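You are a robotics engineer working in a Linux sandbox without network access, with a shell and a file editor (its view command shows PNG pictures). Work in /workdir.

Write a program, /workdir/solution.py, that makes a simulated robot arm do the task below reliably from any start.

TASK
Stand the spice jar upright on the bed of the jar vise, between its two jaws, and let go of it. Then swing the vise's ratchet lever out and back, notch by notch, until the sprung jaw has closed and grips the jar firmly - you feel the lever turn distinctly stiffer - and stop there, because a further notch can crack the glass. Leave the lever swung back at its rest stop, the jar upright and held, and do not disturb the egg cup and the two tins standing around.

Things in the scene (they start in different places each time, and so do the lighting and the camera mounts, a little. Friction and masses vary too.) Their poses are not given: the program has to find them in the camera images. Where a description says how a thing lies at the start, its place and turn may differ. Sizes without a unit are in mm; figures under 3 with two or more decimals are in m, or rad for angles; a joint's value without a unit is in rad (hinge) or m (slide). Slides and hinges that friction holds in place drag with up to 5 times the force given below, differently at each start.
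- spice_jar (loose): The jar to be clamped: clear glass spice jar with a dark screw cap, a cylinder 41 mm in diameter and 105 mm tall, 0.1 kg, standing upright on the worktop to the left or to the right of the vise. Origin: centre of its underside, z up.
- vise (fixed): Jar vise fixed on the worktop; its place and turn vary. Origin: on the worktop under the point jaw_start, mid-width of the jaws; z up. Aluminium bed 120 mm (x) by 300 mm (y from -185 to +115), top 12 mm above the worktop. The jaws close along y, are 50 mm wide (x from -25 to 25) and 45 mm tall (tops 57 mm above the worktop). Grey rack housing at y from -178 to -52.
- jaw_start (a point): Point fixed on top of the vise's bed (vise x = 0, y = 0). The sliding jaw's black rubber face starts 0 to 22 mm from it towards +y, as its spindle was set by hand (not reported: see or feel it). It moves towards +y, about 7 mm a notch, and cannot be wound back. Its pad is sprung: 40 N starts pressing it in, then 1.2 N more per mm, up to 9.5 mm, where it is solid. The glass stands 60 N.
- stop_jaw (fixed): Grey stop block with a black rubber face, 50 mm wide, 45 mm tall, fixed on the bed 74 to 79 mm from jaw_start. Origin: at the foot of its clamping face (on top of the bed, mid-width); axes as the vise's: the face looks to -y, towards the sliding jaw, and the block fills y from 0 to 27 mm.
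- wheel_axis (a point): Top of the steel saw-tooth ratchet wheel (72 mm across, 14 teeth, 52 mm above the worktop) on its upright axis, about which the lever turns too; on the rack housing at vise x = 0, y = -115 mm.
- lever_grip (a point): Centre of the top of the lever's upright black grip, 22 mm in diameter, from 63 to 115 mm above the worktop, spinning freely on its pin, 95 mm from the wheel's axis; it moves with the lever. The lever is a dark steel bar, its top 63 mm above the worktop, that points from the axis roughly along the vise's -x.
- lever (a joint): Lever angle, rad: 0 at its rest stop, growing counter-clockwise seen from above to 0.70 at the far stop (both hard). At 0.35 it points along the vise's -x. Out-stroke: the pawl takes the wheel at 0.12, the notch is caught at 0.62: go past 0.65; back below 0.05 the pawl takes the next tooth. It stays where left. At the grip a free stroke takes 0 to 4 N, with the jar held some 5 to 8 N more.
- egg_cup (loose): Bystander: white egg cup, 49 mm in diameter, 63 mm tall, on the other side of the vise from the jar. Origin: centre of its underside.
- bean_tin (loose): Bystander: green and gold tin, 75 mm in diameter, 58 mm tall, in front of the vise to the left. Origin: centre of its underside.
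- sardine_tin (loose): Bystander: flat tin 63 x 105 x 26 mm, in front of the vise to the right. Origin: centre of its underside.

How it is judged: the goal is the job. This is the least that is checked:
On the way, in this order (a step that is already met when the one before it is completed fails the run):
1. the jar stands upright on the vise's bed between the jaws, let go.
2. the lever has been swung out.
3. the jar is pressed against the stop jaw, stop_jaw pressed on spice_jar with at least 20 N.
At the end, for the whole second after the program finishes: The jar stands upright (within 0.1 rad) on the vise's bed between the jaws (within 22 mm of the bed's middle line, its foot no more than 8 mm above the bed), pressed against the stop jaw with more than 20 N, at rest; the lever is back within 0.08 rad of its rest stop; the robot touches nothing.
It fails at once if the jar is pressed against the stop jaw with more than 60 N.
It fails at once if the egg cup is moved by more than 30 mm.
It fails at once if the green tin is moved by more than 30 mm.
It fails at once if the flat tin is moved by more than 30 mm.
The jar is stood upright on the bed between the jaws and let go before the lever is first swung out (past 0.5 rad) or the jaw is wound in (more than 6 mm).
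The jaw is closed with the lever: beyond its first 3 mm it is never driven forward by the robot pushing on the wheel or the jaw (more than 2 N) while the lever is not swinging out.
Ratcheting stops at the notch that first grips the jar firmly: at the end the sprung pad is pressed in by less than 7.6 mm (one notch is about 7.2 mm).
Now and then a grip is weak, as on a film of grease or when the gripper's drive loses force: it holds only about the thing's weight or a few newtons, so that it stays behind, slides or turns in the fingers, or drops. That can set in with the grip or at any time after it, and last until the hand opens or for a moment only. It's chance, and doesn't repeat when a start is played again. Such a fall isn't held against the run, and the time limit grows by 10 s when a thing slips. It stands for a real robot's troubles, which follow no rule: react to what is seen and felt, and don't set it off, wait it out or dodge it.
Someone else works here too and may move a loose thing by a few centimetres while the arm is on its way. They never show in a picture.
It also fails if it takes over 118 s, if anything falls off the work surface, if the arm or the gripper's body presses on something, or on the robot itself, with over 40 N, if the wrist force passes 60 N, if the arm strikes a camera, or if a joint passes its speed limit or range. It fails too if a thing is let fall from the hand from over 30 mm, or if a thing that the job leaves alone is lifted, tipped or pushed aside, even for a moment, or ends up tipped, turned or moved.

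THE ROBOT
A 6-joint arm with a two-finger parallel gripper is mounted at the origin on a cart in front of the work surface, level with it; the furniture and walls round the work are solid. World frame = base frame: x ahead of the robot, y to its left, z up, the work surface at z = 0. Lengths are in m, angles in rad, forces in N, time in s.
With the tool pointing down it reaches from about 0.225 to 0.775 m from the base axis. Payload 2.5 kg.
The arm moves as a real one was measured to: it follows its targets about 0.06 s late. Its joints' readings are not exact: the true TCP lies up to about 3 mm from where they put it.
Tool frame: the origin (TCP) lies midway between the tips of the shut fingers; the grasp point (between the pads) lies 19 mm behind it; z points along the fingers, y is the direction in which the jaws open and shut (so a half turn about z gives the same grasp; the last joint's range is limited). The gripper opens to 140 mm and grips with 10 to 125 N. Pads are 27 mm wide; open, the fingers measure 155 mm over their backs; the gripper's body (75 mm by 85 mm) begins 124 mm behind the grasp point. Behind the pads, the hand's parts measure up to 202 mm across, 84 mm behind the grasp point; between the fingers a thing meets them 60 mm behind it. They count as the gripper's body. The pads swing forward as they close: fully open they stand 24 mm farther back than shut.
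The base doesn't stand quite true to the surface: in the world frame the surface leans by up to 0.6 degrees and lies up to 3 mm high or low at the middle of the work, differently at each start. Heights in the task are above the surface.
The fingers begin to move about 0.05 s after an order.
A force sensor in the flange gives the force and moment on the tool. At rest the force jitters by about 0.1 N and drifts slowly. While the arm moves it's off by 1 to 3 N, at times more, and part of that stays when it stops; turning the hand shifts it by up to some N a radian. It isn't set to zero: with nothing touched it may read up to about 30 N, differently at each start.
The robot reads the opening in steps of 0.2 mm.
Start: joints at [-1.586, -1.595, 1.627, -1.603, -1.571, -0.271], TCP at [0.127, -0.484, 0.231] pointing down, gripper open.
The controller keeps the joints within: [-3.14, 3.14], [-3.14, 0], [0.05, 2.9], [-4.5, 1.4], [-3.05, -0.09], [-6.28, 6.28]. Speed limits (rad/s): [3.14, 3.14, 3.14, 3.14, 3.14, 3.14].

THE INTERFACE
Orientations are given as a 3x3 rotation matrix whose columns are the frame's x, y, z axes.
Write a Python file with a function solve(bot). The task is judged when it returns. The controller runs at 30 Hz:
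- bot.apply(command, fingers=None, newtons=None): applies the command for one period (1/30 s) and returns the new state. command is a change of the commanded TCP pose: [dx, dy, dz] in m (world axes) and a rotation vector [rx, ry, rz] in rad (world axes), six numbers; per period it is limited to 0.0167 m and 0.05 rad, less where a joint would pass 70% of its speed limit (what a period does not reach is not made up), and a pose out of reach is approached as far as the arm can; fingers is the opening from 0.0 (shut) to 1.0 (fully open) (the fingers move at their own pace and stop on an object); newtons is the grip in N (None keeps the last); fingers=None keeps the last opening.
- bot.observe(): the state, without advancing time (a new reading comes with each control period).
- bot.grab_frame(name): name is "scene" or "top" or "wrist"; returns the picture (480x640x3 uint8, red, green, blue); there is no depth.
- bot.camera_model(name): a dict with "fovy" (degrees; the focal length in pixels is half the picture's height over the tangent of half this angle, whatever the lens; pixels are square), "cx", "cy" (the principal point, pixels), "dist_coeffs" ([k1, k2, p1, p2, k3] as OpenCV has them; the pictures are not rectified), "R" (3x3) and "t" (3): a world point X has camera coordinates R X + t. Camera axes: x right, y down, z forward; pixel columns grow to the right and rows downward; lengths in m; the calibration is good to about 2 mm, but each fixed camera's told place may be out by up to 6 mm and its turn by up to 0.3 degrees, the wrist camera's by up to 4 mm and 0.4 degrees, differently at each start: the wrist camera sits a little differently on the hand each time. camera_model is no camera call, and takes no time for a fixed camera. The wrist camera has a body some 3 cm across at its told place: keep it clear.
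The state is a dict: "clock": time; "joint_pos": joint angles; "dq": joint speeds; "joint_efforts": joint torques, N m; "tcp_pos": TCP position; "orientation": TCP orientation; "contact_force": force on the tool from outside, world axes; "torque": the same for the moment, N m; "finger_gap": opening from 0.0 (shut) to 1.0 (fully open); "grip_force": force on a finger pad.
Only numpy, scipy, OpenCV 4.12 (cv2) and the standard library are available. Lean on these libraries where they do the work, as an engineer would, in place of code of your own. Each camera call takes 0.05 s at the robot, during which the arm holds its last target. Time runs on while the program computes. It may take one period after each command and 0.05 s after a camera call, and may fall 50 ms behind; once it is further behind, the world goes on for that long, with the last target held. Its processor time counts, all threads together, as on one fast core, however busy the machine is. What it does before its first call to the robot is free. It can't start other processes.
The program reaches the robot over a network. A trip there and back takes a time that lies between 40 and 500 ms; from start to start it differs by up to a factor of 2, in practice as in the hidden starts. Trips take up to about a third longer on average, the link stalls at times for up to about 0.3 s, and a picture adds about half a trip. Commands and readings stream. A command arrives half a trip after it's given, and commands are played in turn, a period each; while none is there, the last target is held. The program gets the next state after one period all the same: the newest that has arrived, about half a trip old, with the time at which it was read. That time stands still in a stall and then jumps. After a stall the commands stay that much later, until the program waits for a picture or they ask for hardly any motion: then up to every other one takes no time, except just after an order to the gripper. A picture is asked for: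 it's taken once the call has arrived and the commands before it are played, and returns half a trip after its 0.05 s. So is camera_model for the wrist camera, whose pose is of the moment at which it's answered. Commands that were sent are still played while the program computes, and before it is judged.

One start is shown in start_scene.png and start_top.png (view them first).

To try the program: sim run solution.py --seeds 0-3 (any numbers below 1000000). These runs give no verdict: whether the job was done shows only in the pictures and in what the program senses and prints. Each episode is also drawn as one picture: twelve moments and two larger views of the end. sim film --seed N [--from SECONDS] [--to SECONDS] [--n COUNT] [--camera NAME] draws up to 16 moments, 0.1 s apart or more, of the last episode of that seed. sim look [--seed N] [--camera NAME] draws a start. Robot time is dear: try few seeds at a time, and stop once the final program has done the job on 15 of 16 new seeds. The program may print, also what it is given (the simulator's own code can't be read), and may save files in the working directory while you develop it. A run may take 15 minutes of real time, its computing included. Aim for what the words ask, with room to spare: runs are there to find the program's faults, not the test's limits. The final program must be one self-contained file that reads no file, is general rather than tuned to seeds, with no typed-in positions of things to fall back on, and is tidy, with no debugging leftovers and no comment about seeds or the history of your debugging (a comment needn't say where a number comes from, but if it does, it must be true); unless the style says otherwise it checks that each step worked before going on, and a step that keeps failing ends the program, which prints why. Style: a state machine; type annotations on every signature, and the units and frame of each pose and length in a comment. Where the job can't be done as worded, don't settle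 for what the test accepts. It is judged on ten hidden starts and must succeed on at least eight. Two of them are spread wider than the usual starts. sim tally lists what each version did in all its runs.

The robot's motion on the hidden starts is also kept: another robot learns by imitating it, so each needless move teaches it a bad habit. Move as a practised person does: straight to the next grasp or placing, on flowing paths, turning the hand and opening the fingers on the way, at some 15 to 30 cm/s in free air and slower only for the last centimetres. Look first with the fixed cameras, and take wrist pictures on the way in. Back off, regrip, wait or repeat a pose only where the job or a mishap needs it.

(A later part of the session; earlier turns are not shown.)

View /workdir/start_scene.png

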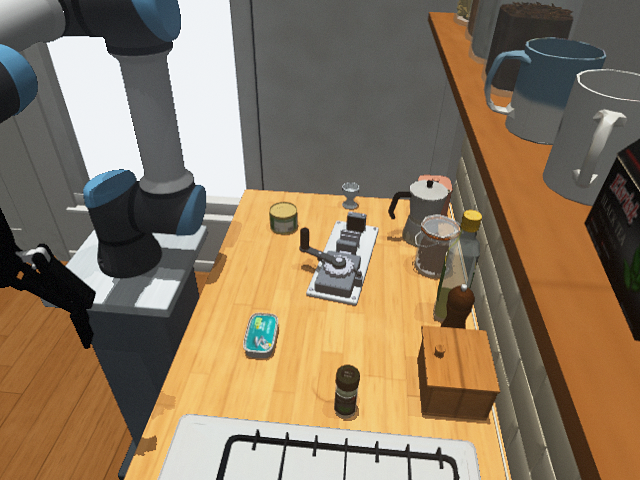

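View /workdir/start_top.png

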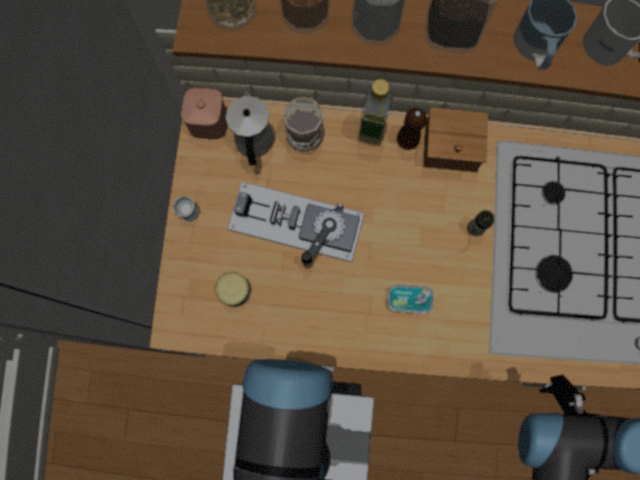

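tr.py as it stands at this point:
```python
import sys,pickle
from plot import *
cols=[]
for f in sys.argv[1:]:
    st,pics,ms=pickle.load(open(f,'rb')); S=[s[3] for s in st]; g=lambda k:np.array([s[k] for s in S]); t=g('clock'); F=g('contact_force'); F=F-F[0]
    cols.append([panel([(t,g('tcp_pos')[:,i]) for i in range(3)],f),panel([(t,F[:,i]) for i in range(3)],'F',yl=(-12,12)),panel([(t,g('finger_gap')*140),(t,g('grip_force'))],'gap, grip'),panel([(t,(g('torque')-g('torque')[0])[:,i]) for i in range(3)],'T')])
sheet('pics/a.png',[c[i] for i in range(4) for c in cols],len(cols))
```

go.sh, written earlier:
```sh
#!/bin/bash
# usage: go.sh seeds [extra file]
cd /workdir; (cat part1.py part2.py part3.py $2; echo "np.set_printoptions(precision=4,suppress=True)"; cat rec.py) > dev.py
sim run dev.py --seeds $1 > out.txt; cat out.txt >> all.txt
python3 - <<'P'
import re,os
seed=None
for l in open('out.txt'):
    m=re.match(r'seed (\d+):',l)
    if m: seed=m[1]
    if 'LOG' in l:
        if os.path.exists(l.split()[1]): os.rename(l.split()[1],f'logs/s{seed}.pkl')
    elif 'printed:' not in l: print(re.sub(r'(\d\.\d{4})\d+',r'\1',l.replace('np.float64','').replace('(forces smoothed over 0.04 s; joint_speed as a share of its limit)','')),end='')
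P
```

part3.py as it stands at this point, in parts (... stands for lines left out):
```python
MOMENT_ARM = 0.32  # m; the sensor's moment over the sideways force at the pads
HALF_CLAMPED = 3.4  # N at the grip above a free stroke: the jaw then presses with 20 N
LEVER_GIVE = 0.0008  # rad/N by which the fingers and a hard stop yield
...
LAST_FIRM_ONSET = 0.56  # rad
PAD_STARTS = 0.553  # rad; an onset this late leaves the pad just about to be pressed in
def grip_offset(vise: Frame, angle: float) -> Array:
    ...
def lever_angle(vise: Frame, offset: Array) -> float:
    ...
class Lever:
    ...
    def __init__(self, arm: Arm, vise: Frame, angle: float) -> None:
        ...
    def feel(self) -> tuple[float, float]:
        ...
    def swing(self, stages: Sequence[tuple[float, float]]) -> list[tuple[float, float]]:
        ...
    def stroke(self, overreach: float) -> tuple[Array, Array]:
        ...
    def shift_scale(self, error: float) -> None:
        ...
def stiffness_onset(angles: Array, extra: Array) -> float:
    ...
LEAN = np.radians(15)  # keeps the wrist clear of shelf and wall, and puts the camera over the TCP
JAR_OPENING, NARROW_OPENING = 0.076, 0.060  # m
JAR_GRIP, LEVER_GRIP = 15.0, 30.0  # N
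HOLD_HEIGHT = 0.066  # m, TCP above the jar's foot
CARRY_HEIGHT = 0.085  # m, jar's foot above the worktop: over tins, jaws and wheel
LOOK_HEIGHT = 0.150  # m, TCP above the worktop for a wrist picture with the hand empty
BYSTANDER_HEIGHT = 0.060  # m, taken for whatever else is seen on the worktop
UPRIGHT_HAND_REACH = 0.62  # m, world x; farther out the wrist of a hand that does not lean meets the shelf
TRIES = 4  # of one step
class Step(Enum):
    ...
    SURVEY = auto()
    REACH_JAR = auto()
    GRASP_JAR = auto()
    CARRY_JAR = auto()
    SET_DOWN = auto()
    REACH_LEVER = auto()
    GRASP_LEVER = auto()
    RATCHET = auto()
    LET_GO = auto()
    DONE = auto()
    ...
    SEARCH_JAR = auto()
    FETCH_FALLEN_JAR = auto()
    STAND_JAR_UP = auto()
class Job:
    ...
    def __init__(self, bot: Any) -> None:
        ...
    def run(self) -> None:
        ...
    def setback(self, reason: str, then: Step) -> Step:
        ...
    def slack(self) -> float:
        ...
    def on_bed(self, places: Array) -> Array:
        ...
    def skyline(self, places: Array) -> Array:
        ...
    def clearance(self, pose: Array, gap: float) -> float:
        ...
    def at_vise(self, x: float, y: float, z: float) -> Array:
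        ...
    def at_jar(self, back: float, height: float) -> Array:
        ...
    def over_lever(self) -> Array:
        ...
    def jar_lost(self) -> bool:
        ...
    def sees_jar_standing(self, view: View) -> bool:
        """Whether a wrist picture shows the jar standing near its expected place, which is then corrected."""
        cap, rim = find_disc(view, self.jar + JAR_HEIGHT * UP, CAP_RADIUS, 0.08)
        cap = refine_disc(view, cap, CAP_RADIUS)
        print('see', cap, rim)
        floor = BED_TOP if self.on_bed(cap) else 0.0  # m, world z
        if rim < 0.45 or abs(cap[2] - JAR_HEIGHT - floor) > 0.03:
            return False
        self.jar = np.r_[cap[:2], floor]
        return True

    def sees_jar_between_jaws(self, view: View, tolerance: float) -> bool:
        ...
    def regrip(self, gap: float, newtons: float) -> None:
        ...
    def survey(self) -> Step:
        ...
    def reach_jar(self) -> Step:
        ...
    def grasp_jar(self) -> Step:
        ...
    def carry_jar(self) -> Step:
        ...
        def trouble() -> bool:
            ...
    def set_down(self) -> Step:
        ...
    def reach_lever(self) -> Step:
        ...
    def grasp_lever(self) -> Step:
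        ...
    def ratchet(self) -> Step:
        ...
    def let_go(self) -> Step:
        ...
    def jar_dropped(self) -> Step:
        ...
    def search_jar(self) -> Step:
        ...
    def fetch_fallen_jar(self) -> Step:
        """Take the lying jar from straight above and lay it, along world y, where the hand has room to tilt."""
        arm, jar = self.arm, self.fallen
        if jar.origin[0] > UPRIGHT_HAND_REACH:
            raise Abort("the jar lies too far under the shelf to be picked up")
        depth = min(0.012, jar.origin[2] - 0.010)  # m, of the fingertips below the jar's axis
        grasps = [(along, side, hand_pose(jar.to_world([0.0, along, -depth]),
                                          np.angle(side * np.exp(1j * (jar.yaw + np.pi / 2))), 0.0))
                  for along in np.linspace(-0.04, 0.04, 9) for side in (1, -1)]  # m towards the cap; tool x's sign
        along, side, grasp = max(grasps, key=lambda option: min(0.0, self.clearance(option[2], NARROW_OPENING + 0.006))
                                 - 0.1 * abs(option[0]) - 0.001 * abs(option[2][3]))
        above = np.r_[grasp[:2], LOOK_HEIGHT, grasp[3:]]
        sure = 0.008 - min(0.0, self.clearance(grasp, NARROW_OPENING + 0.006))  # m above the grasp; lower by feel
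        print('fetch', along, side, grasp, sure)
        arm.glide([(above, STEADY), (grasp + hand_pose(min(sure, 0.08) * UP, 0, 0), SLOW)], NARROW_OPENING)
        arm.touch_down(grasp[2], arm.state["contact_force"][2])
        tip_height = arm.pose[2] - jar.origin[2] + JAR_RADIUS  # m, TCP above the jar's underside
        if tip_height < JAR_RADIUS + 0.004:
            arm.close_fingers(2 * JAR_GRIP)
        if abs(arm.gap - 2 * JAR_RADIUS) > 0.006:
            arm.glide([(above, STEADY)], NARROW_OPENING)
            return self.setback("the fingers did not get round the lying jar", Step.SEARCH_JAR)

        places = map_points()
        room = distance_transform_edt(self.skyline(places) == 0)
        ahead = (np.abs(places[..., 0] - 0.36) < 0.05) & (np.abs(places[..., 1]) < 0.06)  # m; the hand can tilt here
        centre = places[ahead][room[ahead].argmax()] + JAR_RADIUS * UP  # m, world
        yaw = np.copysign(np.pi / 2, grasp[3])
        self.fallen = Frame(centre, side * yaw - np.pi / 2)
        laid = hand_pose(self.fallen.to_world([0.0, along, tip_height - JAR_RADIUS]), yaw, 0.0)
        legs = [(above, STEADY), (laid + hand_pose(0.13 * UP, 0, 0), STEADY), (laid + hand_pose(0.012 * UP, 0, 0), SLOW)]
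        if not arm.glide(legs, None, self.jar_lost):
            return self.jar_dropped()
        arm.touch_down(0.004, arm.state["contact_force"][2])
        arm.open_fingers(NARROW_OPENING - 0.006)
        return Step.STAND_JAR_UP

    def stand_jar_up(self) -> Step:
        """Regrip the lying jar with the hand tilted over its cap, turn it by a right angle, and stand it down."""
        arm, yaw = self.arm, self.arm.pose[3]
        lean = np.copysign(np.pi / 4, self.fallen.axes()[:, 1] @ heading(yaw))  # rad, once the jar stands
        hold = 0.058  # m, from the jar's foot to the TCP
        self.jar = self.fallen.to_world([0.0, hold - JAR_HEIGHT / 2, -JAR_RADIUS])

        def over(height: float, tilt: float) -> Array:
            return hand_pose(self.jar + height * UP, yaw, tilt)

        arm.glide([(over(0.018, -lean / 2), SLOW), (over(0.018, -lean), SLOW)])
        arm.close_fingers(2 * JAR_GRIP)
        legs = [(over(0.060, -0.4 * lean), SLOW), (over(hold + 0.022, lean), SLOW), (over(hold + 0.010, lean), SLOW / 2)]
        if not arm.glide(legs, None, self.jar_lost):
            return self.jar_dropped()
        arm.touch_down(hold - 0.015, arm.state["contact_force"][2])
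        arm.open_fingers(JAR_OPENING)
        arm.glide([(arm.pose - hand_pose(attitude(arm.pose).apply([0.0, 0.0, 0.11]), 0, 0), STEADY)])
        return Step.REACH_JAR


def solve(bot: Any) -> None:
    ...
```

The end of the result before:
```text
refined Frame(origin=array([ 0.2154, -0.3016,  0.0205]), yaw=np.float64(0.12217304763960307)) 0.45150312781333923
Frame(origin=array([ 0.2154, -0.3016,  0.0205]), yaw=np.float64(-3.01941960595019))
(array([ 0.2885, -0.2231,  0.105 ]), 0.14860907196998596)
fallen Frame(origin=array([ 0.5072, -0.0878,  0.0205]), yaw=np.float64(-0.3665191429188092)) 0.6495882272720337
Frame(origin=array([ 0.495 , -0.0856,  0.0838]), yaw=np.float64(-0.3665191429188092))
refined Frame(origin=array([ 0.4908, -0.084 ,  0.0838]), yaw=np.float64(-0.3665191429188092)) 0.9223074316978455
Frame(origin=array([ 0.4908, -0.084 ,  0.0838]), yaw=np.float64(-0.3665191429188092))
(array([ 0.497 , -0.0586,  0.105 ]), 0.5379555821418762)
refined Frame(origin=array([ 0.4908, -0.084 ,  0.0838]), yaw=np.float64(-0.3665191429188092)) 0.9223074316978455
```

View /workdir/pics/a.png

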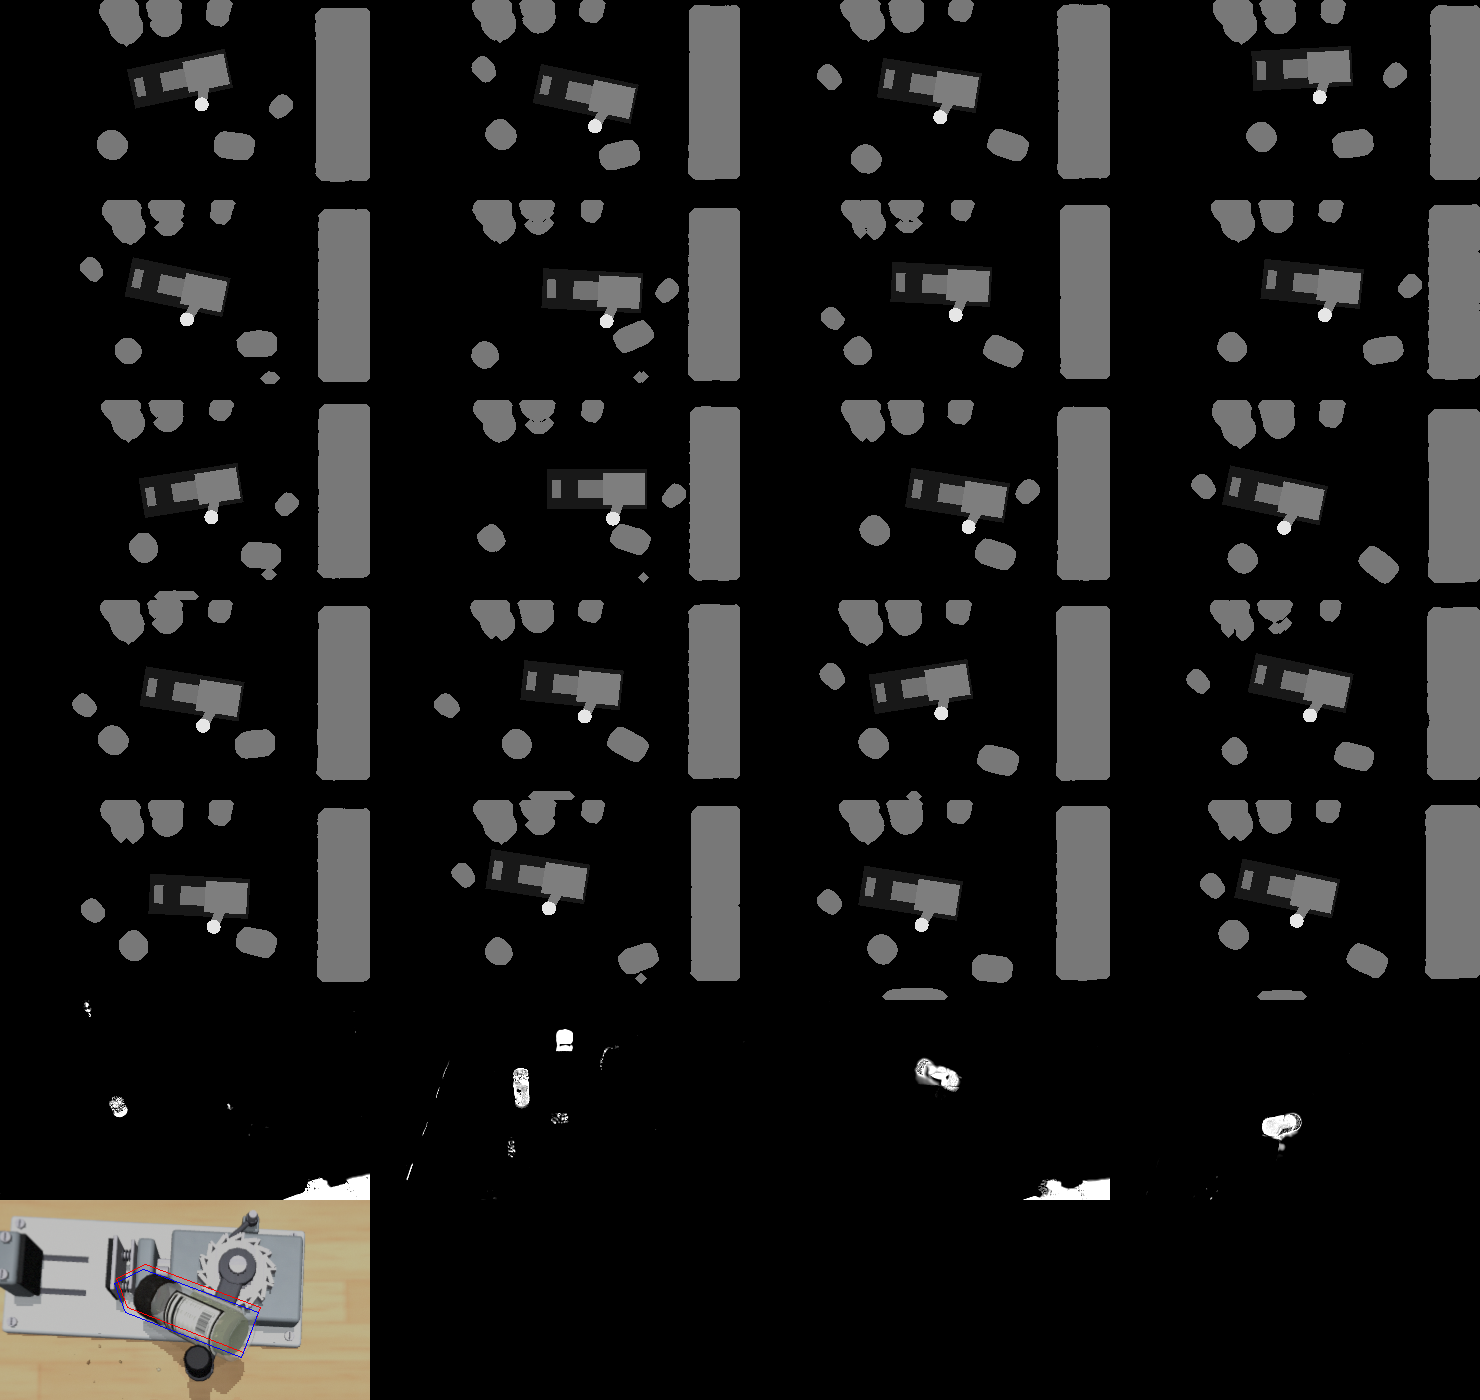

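```bash
cd /workdir; python3 - <<'E'
s=open('part3.py').read()
s=s.replace('''        if rim < 0.45 or abs(cap[2] - JAR_HEIGHT - floor) > 0.03:
''','''        # The cap of a jar lying on top of the vise also shows half a rim, but no jar could stand there.
        footprint = cap + 0.015 * np.array([heading(angle) for angle in np.arange(8) * np.pi / 4])  # m, world
        least_rim = 0.45 if self.skyline(footprint).max() <= BED_TOP else 0.62
        if rim < least_rim or abs(cap[2] - JAR_HEIGHT - floor) > 0.03:
''')
open('part3.py','w').write(s)
E
cat > inj.py <<'E'

_oc=Job.carry_jar; _used=[]
def _cj(self):
    if _used: return _oc(self)
    _used.append(1); arm=self.arm; mode=MODES(self)
    print('INJECT',mode)
    if mode[0]=='topple':
        p=arm.pose.copy(); p[2]+=.03; q=p.copy(); q[:2]+=mode[1:3]; q[3]+=mode[3]; q[4]+=mode[4]; r=q.copy(); r[2]=.068
        arm.glide([(p,SLOW),(q,STEADY),(r,SLOW)]); arm.open_fingers(.076); q=r.copy(); q[2]=.15; arm.glide([(q,SLOW)]); self.jar=q[:3]*[1,1,0]
        return self.jar_dropped()
    real=arm.bot.apply; n=[0]
    def ap(c,f=None,N=None):
        n[0]+=1
        if n[0]==mode[1]: f=.042/.14
        if n[0]==mode[1]+8: f=0.
        return real(c,f,N)
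    arm.bot.apply=ap
    return _oc(self)
Job.carry_jar=_cj
E
(cat inj.py; echo "MODES=lambda j: ('topple',-.06,-.06,0,.6) if j.jar[1]>0 else ('drop',30)") > inj2.py; ./go.sh 5-6 inj2.py
```

```text
seed 5: stopped at 34.43 s: the arm or the gripper's body pressed on something with over 40 N (arm wrist2 on fridge_c15) (34.43 s, 0.26 s of it while the program computed)
  peaks : {'wrist_N': 57.83, 'joint_speed': 0.5}
    survey Frame(origin=array([ 0.5279, -0.0736,  0.    ]), yaw=(-0.0523)) 0.359 [0.545 0.278 0.   ] 1.4131
    slip [0.0032 0.0009 0.    ]
    see [0.5485 0.2881 0.1082] 0.7810
    INJECT ('topple', -0.06, -0.06, 0, 0.6)
    9.2 s, CARRY_JAR: the jar slipped out of the fingers
    see [0.4316 0.2973 0.0995] 0.3317
    10.8 s, REACH_JAR: the jar does not stand where it was expected
    fallen Frame(origin=array([0.4663, 0.2079, 0.0205]), yaw=(-0.9424)) 0.7466
    see [0.4332 0.1993 0.0859] 0.3036
    refined Frame(origin=array([0.4657, 0.2112, 0.0205]), yaw=(-0.9424)) 0.9205
    fetch 0.0 -1 [0.4657 0.2112 0.01   0.6283 0.    ] 0.008
seed 6: stopped at 26.52 s: the arm or the gripper's body pressed on something with over 40 N (arm wrist2 on fridge_c15) (26.52 s, 0.26 s of it while the program computed)
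  peaks : {'wrist_N': 40.67, 'joint_speed': 0.55}
    survey Frame(origin=array([ 0.5473, -0.0105,  0.    ]), yaw=(-0.0523)) 0.359 [ 0.506 -0.313  0.   ] 0.7769
    slip [-0.0014  0.001   0.    ]
    see [ 0.5116 -0.3118  0.1091] 0.7765
    INJECT ('drop', 30)
    6.8 s, CARRY_JAR: the jar slipped out of the fingers
    see [ 0.4356 -0.0505  0.1002] 0.3172
    8.0 s, REACH_JAR: the jar does not stand where it was expected
    fallen Frame(origin=array([ 0.4147, -0.1924,  0.0205]), yaw=(0.9948)) 0.6697
    see [ 0.425  -0.1981  0.1038] 0.2925
    refined Frame(origin=array([ 0.4145, -0.1867,  0.0315]), yaw=(0.9948)) 0.9562
    fetch 0.0199 1 [ 0.4312 -0.1976  0.0195 -0.576   0.    ] 0.008
seed 5 drawn, picture: /workdir/pics/film_39_5.png
seed 6 drawn, picture: /workdir/pics/film_39_6.png
2 run
```

```bash
cd /workdir; sim film --seed 6 --from 15 --to 26.5 --n 16; python3 - <<'E'
import pickle,numpy as np
np.set_printoptions(precision=3,suppress=True,linewidth=150)
E
```

View /workdir/pics/film_39_5.png

View /workdir/pics/film_39_6.png

```text
picture: /workdir/pics/part_2_6.png
```

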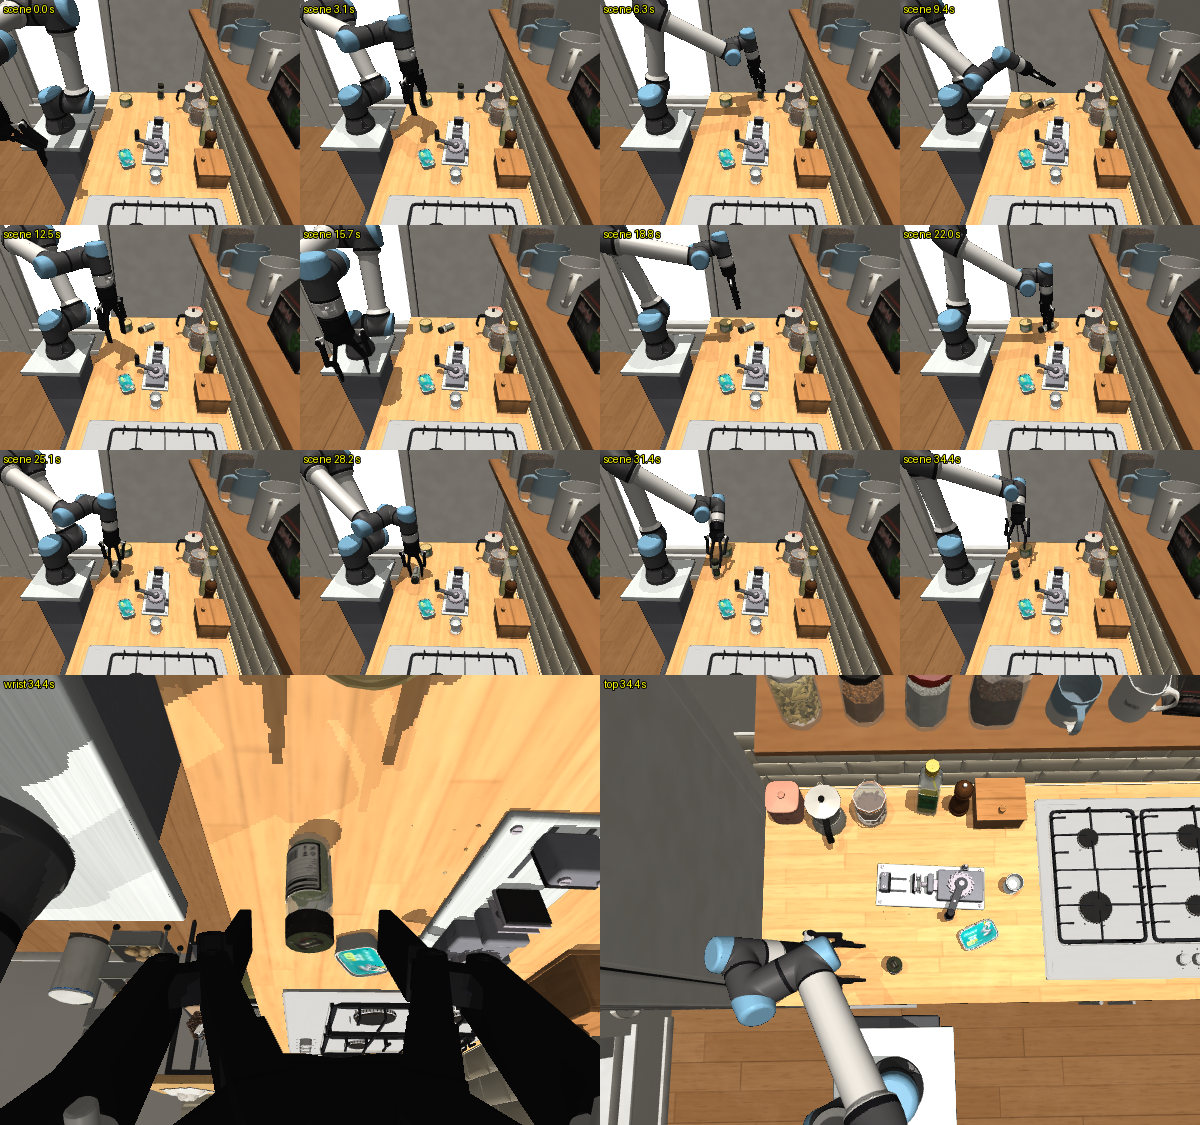

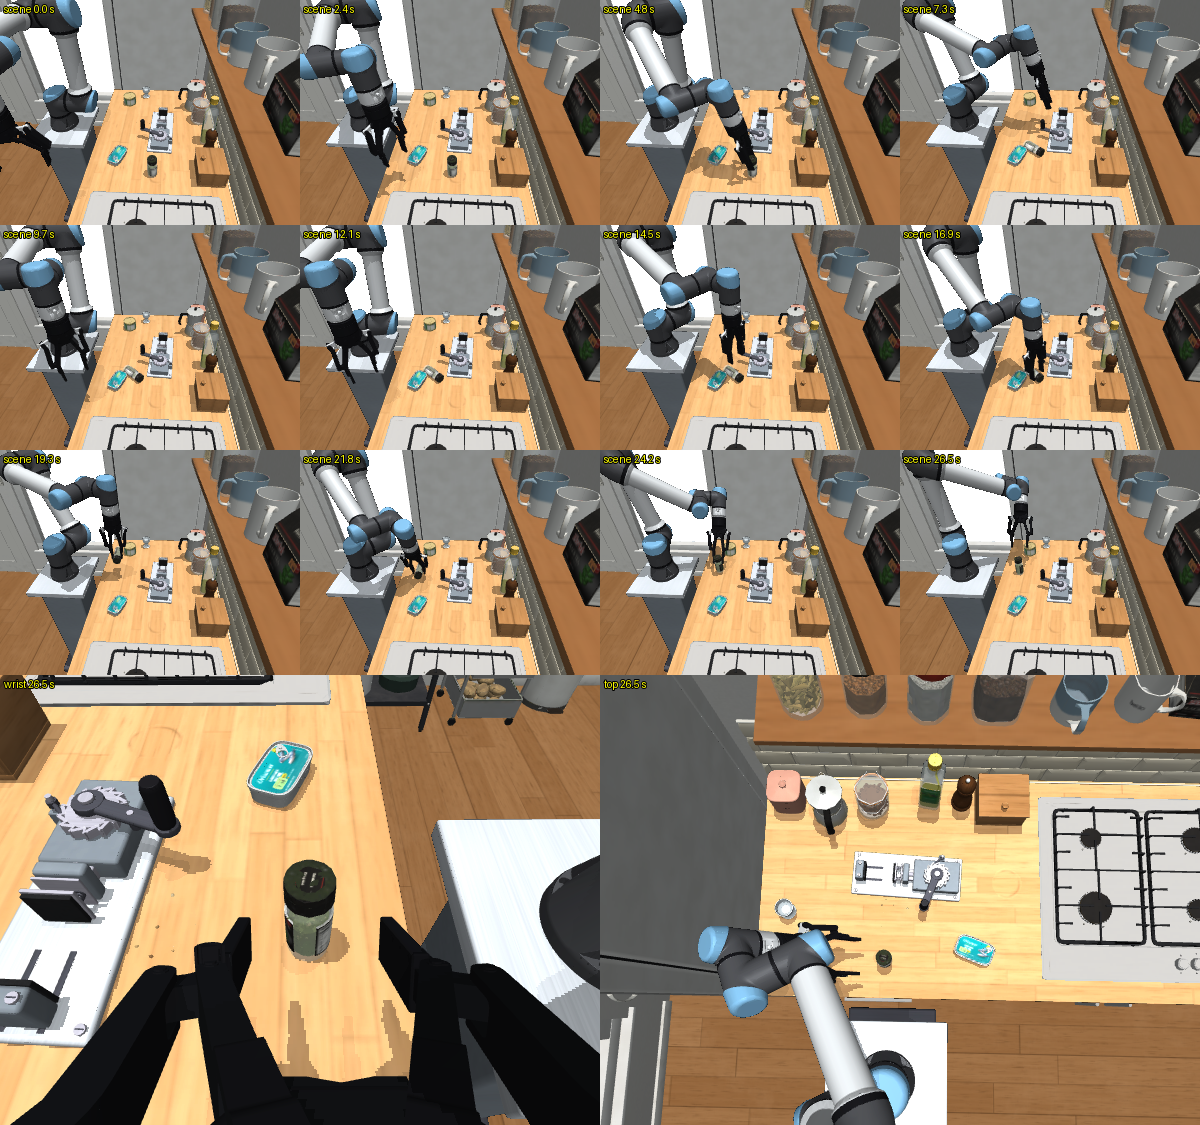

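```bash
cd /workdir; python3 - <<'E'
s=open('part3.py').read()
s=s.replace("arm.glide([(arm.pose - hand_pose(attitude(arm.pose).apply([0.0, 0.0, 0.11]), 0, 0), STEADY)])","arm.glide([(over(LOOK_HEIGHT - 0.010, 0.0), STEADY)])")
s=s.replace('''        ahead = (np.abs(places[..., 0] - 0.36) < 0.05) & (np.abs(places[..., 1]) < 0.06)  # m; the hand can tilt here
''','''        # In front of the robot, and far enough from the wall for the wrist of the tilted hand (m).
        ahead = (np.abs(places[..., 0] - 0.36) < 0.05) & (np.abs(self.wall - places[..., 1] - 0.40) < 0.05)
''')
open('part3.py','w').write(s)
E
(cat inj.py; echo "MODES=lambda j: ('topple',-.03,-.06,.8,-.6) if j.jar[1]>0 else ('drop',38)") > inj2.py; ./go.sh 5-6 inj2.py; python3 tr.py logs/s5.pkl logs/s6.pkl
```

View /workdir/pics/a.png

```text
seed 5: stopped at 7.97 s: the arm or the gripper's body pressed on something with over 40 N (arm wrist2 on fridge_c15) (7.97 s, 0.1 s of it while the program computed)
  peaks : {'wrist_N': 8.81, 'joint_speed': 0.37}
    survey Frame(origin=array([ 0.5279, -0.0736,  0.    ]), yaw=(-0.0523)) 0.359 [0.545 0.278 0.   ] 1.4131
    slip [0.0032 0.0009 0.    ]
    see [0.5485 0.2881 0.1082] 0.7810
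    INJECT ('topple', -0.03, -0.06, 0.8, -0.6)
seed 6: ran (29.53 s, 0.48 s of it while the program computed)
  peaks : {'wrist_N': 5.39, 'joint_speed': 0.42}
    survey Frame(origin=array([ 0.5473, -0.0105,  0.    ]), yaw=(-0.0523)) 0.359 [ 0.506 -0.313  0.   ] 0.7769
    slip [-0.0014  0.001   0.    ]
    see [ 0.5116 -0.3118  0.1091] 0.7765
    INJECT ('drop', 38)
    7.0 s, CARRY_JAR: the jar slipped out of the fingers
    see [ 0.4588 -0.089   0.1042] 0.3579
    9.0 s, REACH_JAR: the jar does not stand where it was expected
    fallen Frame(origin=array([0.2602, 0.44  , 0.0205]), yaw=(0.3665)) 0.0041
    11.4 s, SEARCH_JAR: the jar is nowhere to be seen
    see [ 0.46   -0.0884  0.1013] 0.3539
    15.3 s, REACH_JAR: the jar does not stand where it was expected
    fallen Frame(origin=array([0.2655, 0.5054, 0.0205]), yaw=(0.0523)) 0.0052
    17.6 s, SEARCH_JAR: the jar is nowhere to be seen
    see [ 0.46   -0.0884  0.1015] 0.3516
    21.8 s, REACH_JAR: the jar does not stand where it was expected
    fallen Frame(origin=array([0.2667, 0.4814, 0.0205]), yaw=(0.0523)) 0.0038
    24.1 s, SEARCH_JAR: the jar is nowhere to be seen
    see [ 0.4597 -0.0888  0.0998] 0.3547
    Stopped: REACH_JAR failed 4 times: the jar does not stand where it was expected.
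seed 5 drawn, picture: /workdir/pics/film_41_5.png
seed 6 drawn, picture: /workdir/pics/film_41_6.png
2 run
```

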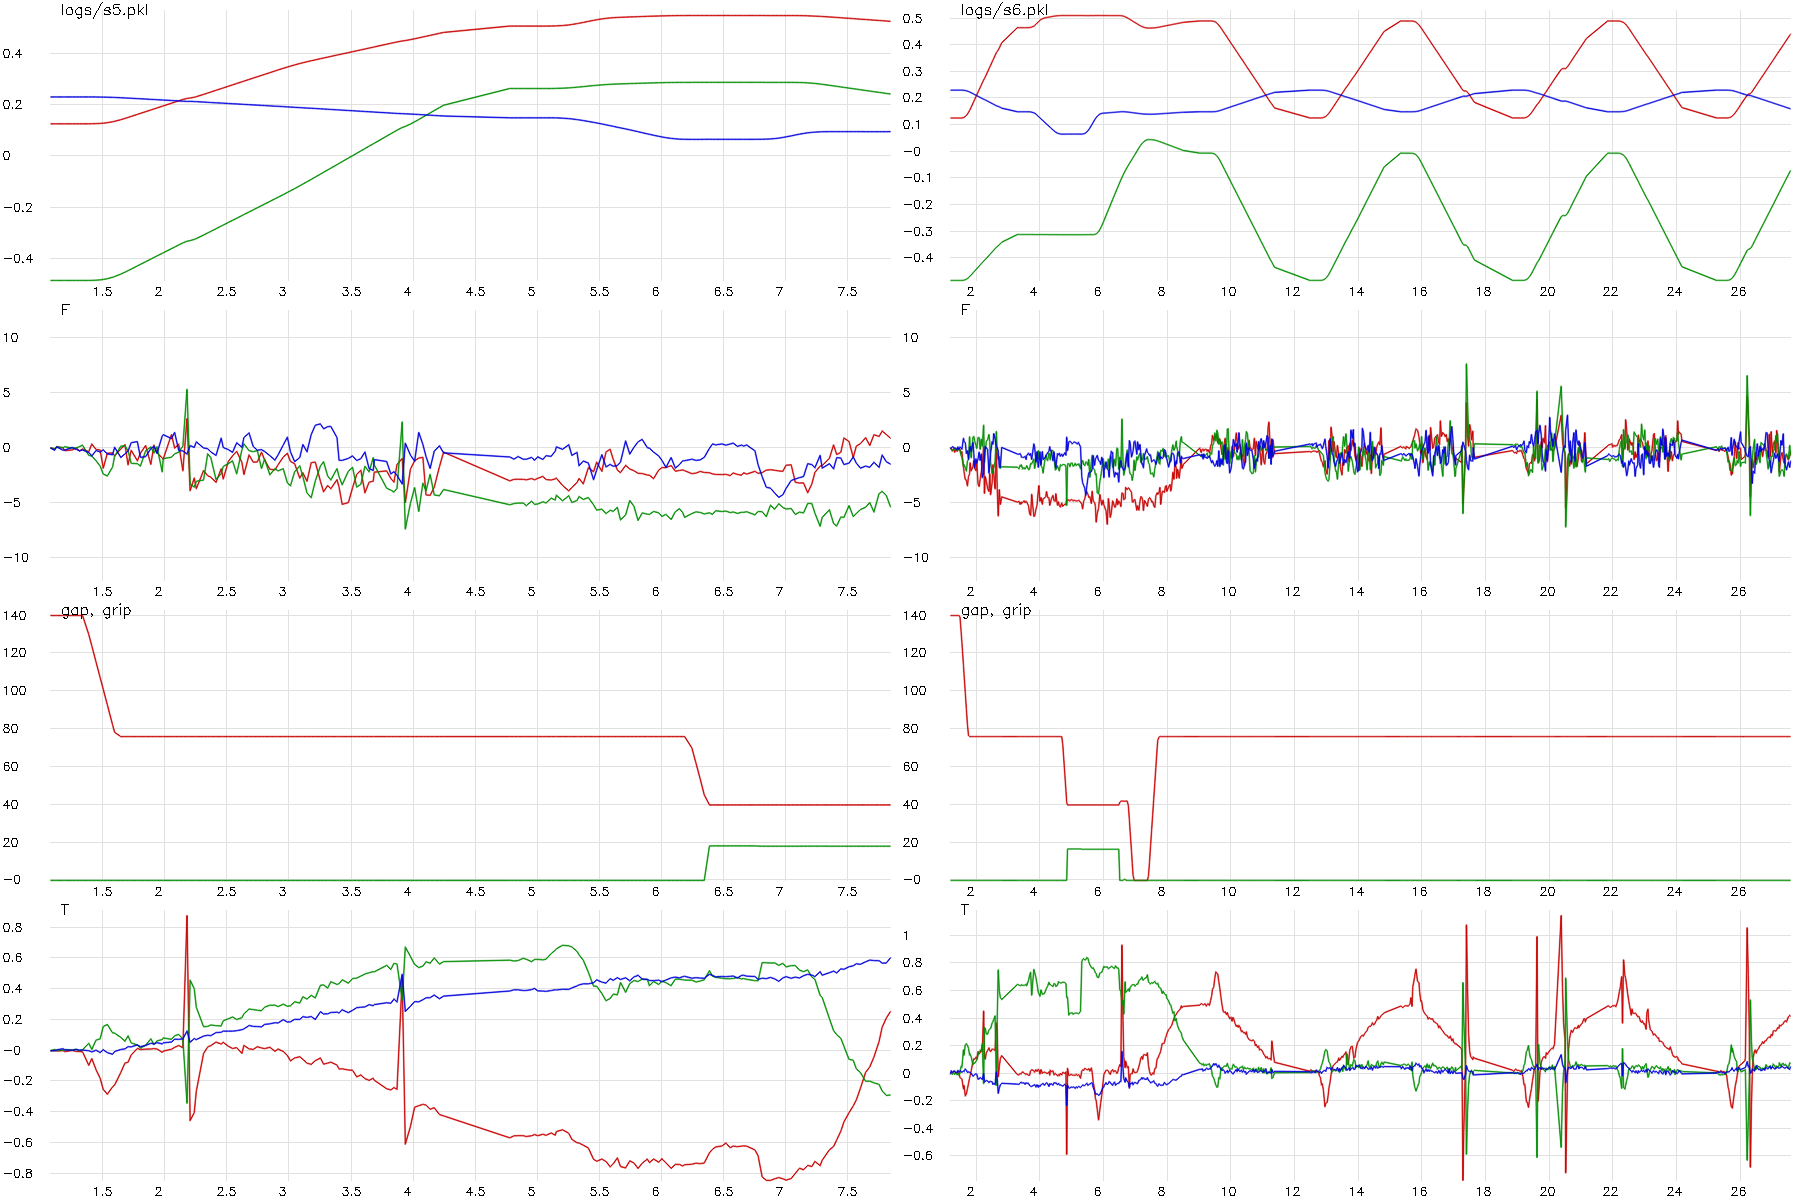

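```bash
cd /workdir; sim film --seed 6 --from 6.5 --to 11 --n 16
```

View /workdir/pics/part_3_6.png

```text
picture: /workdir/pics/part_3_6.png
```

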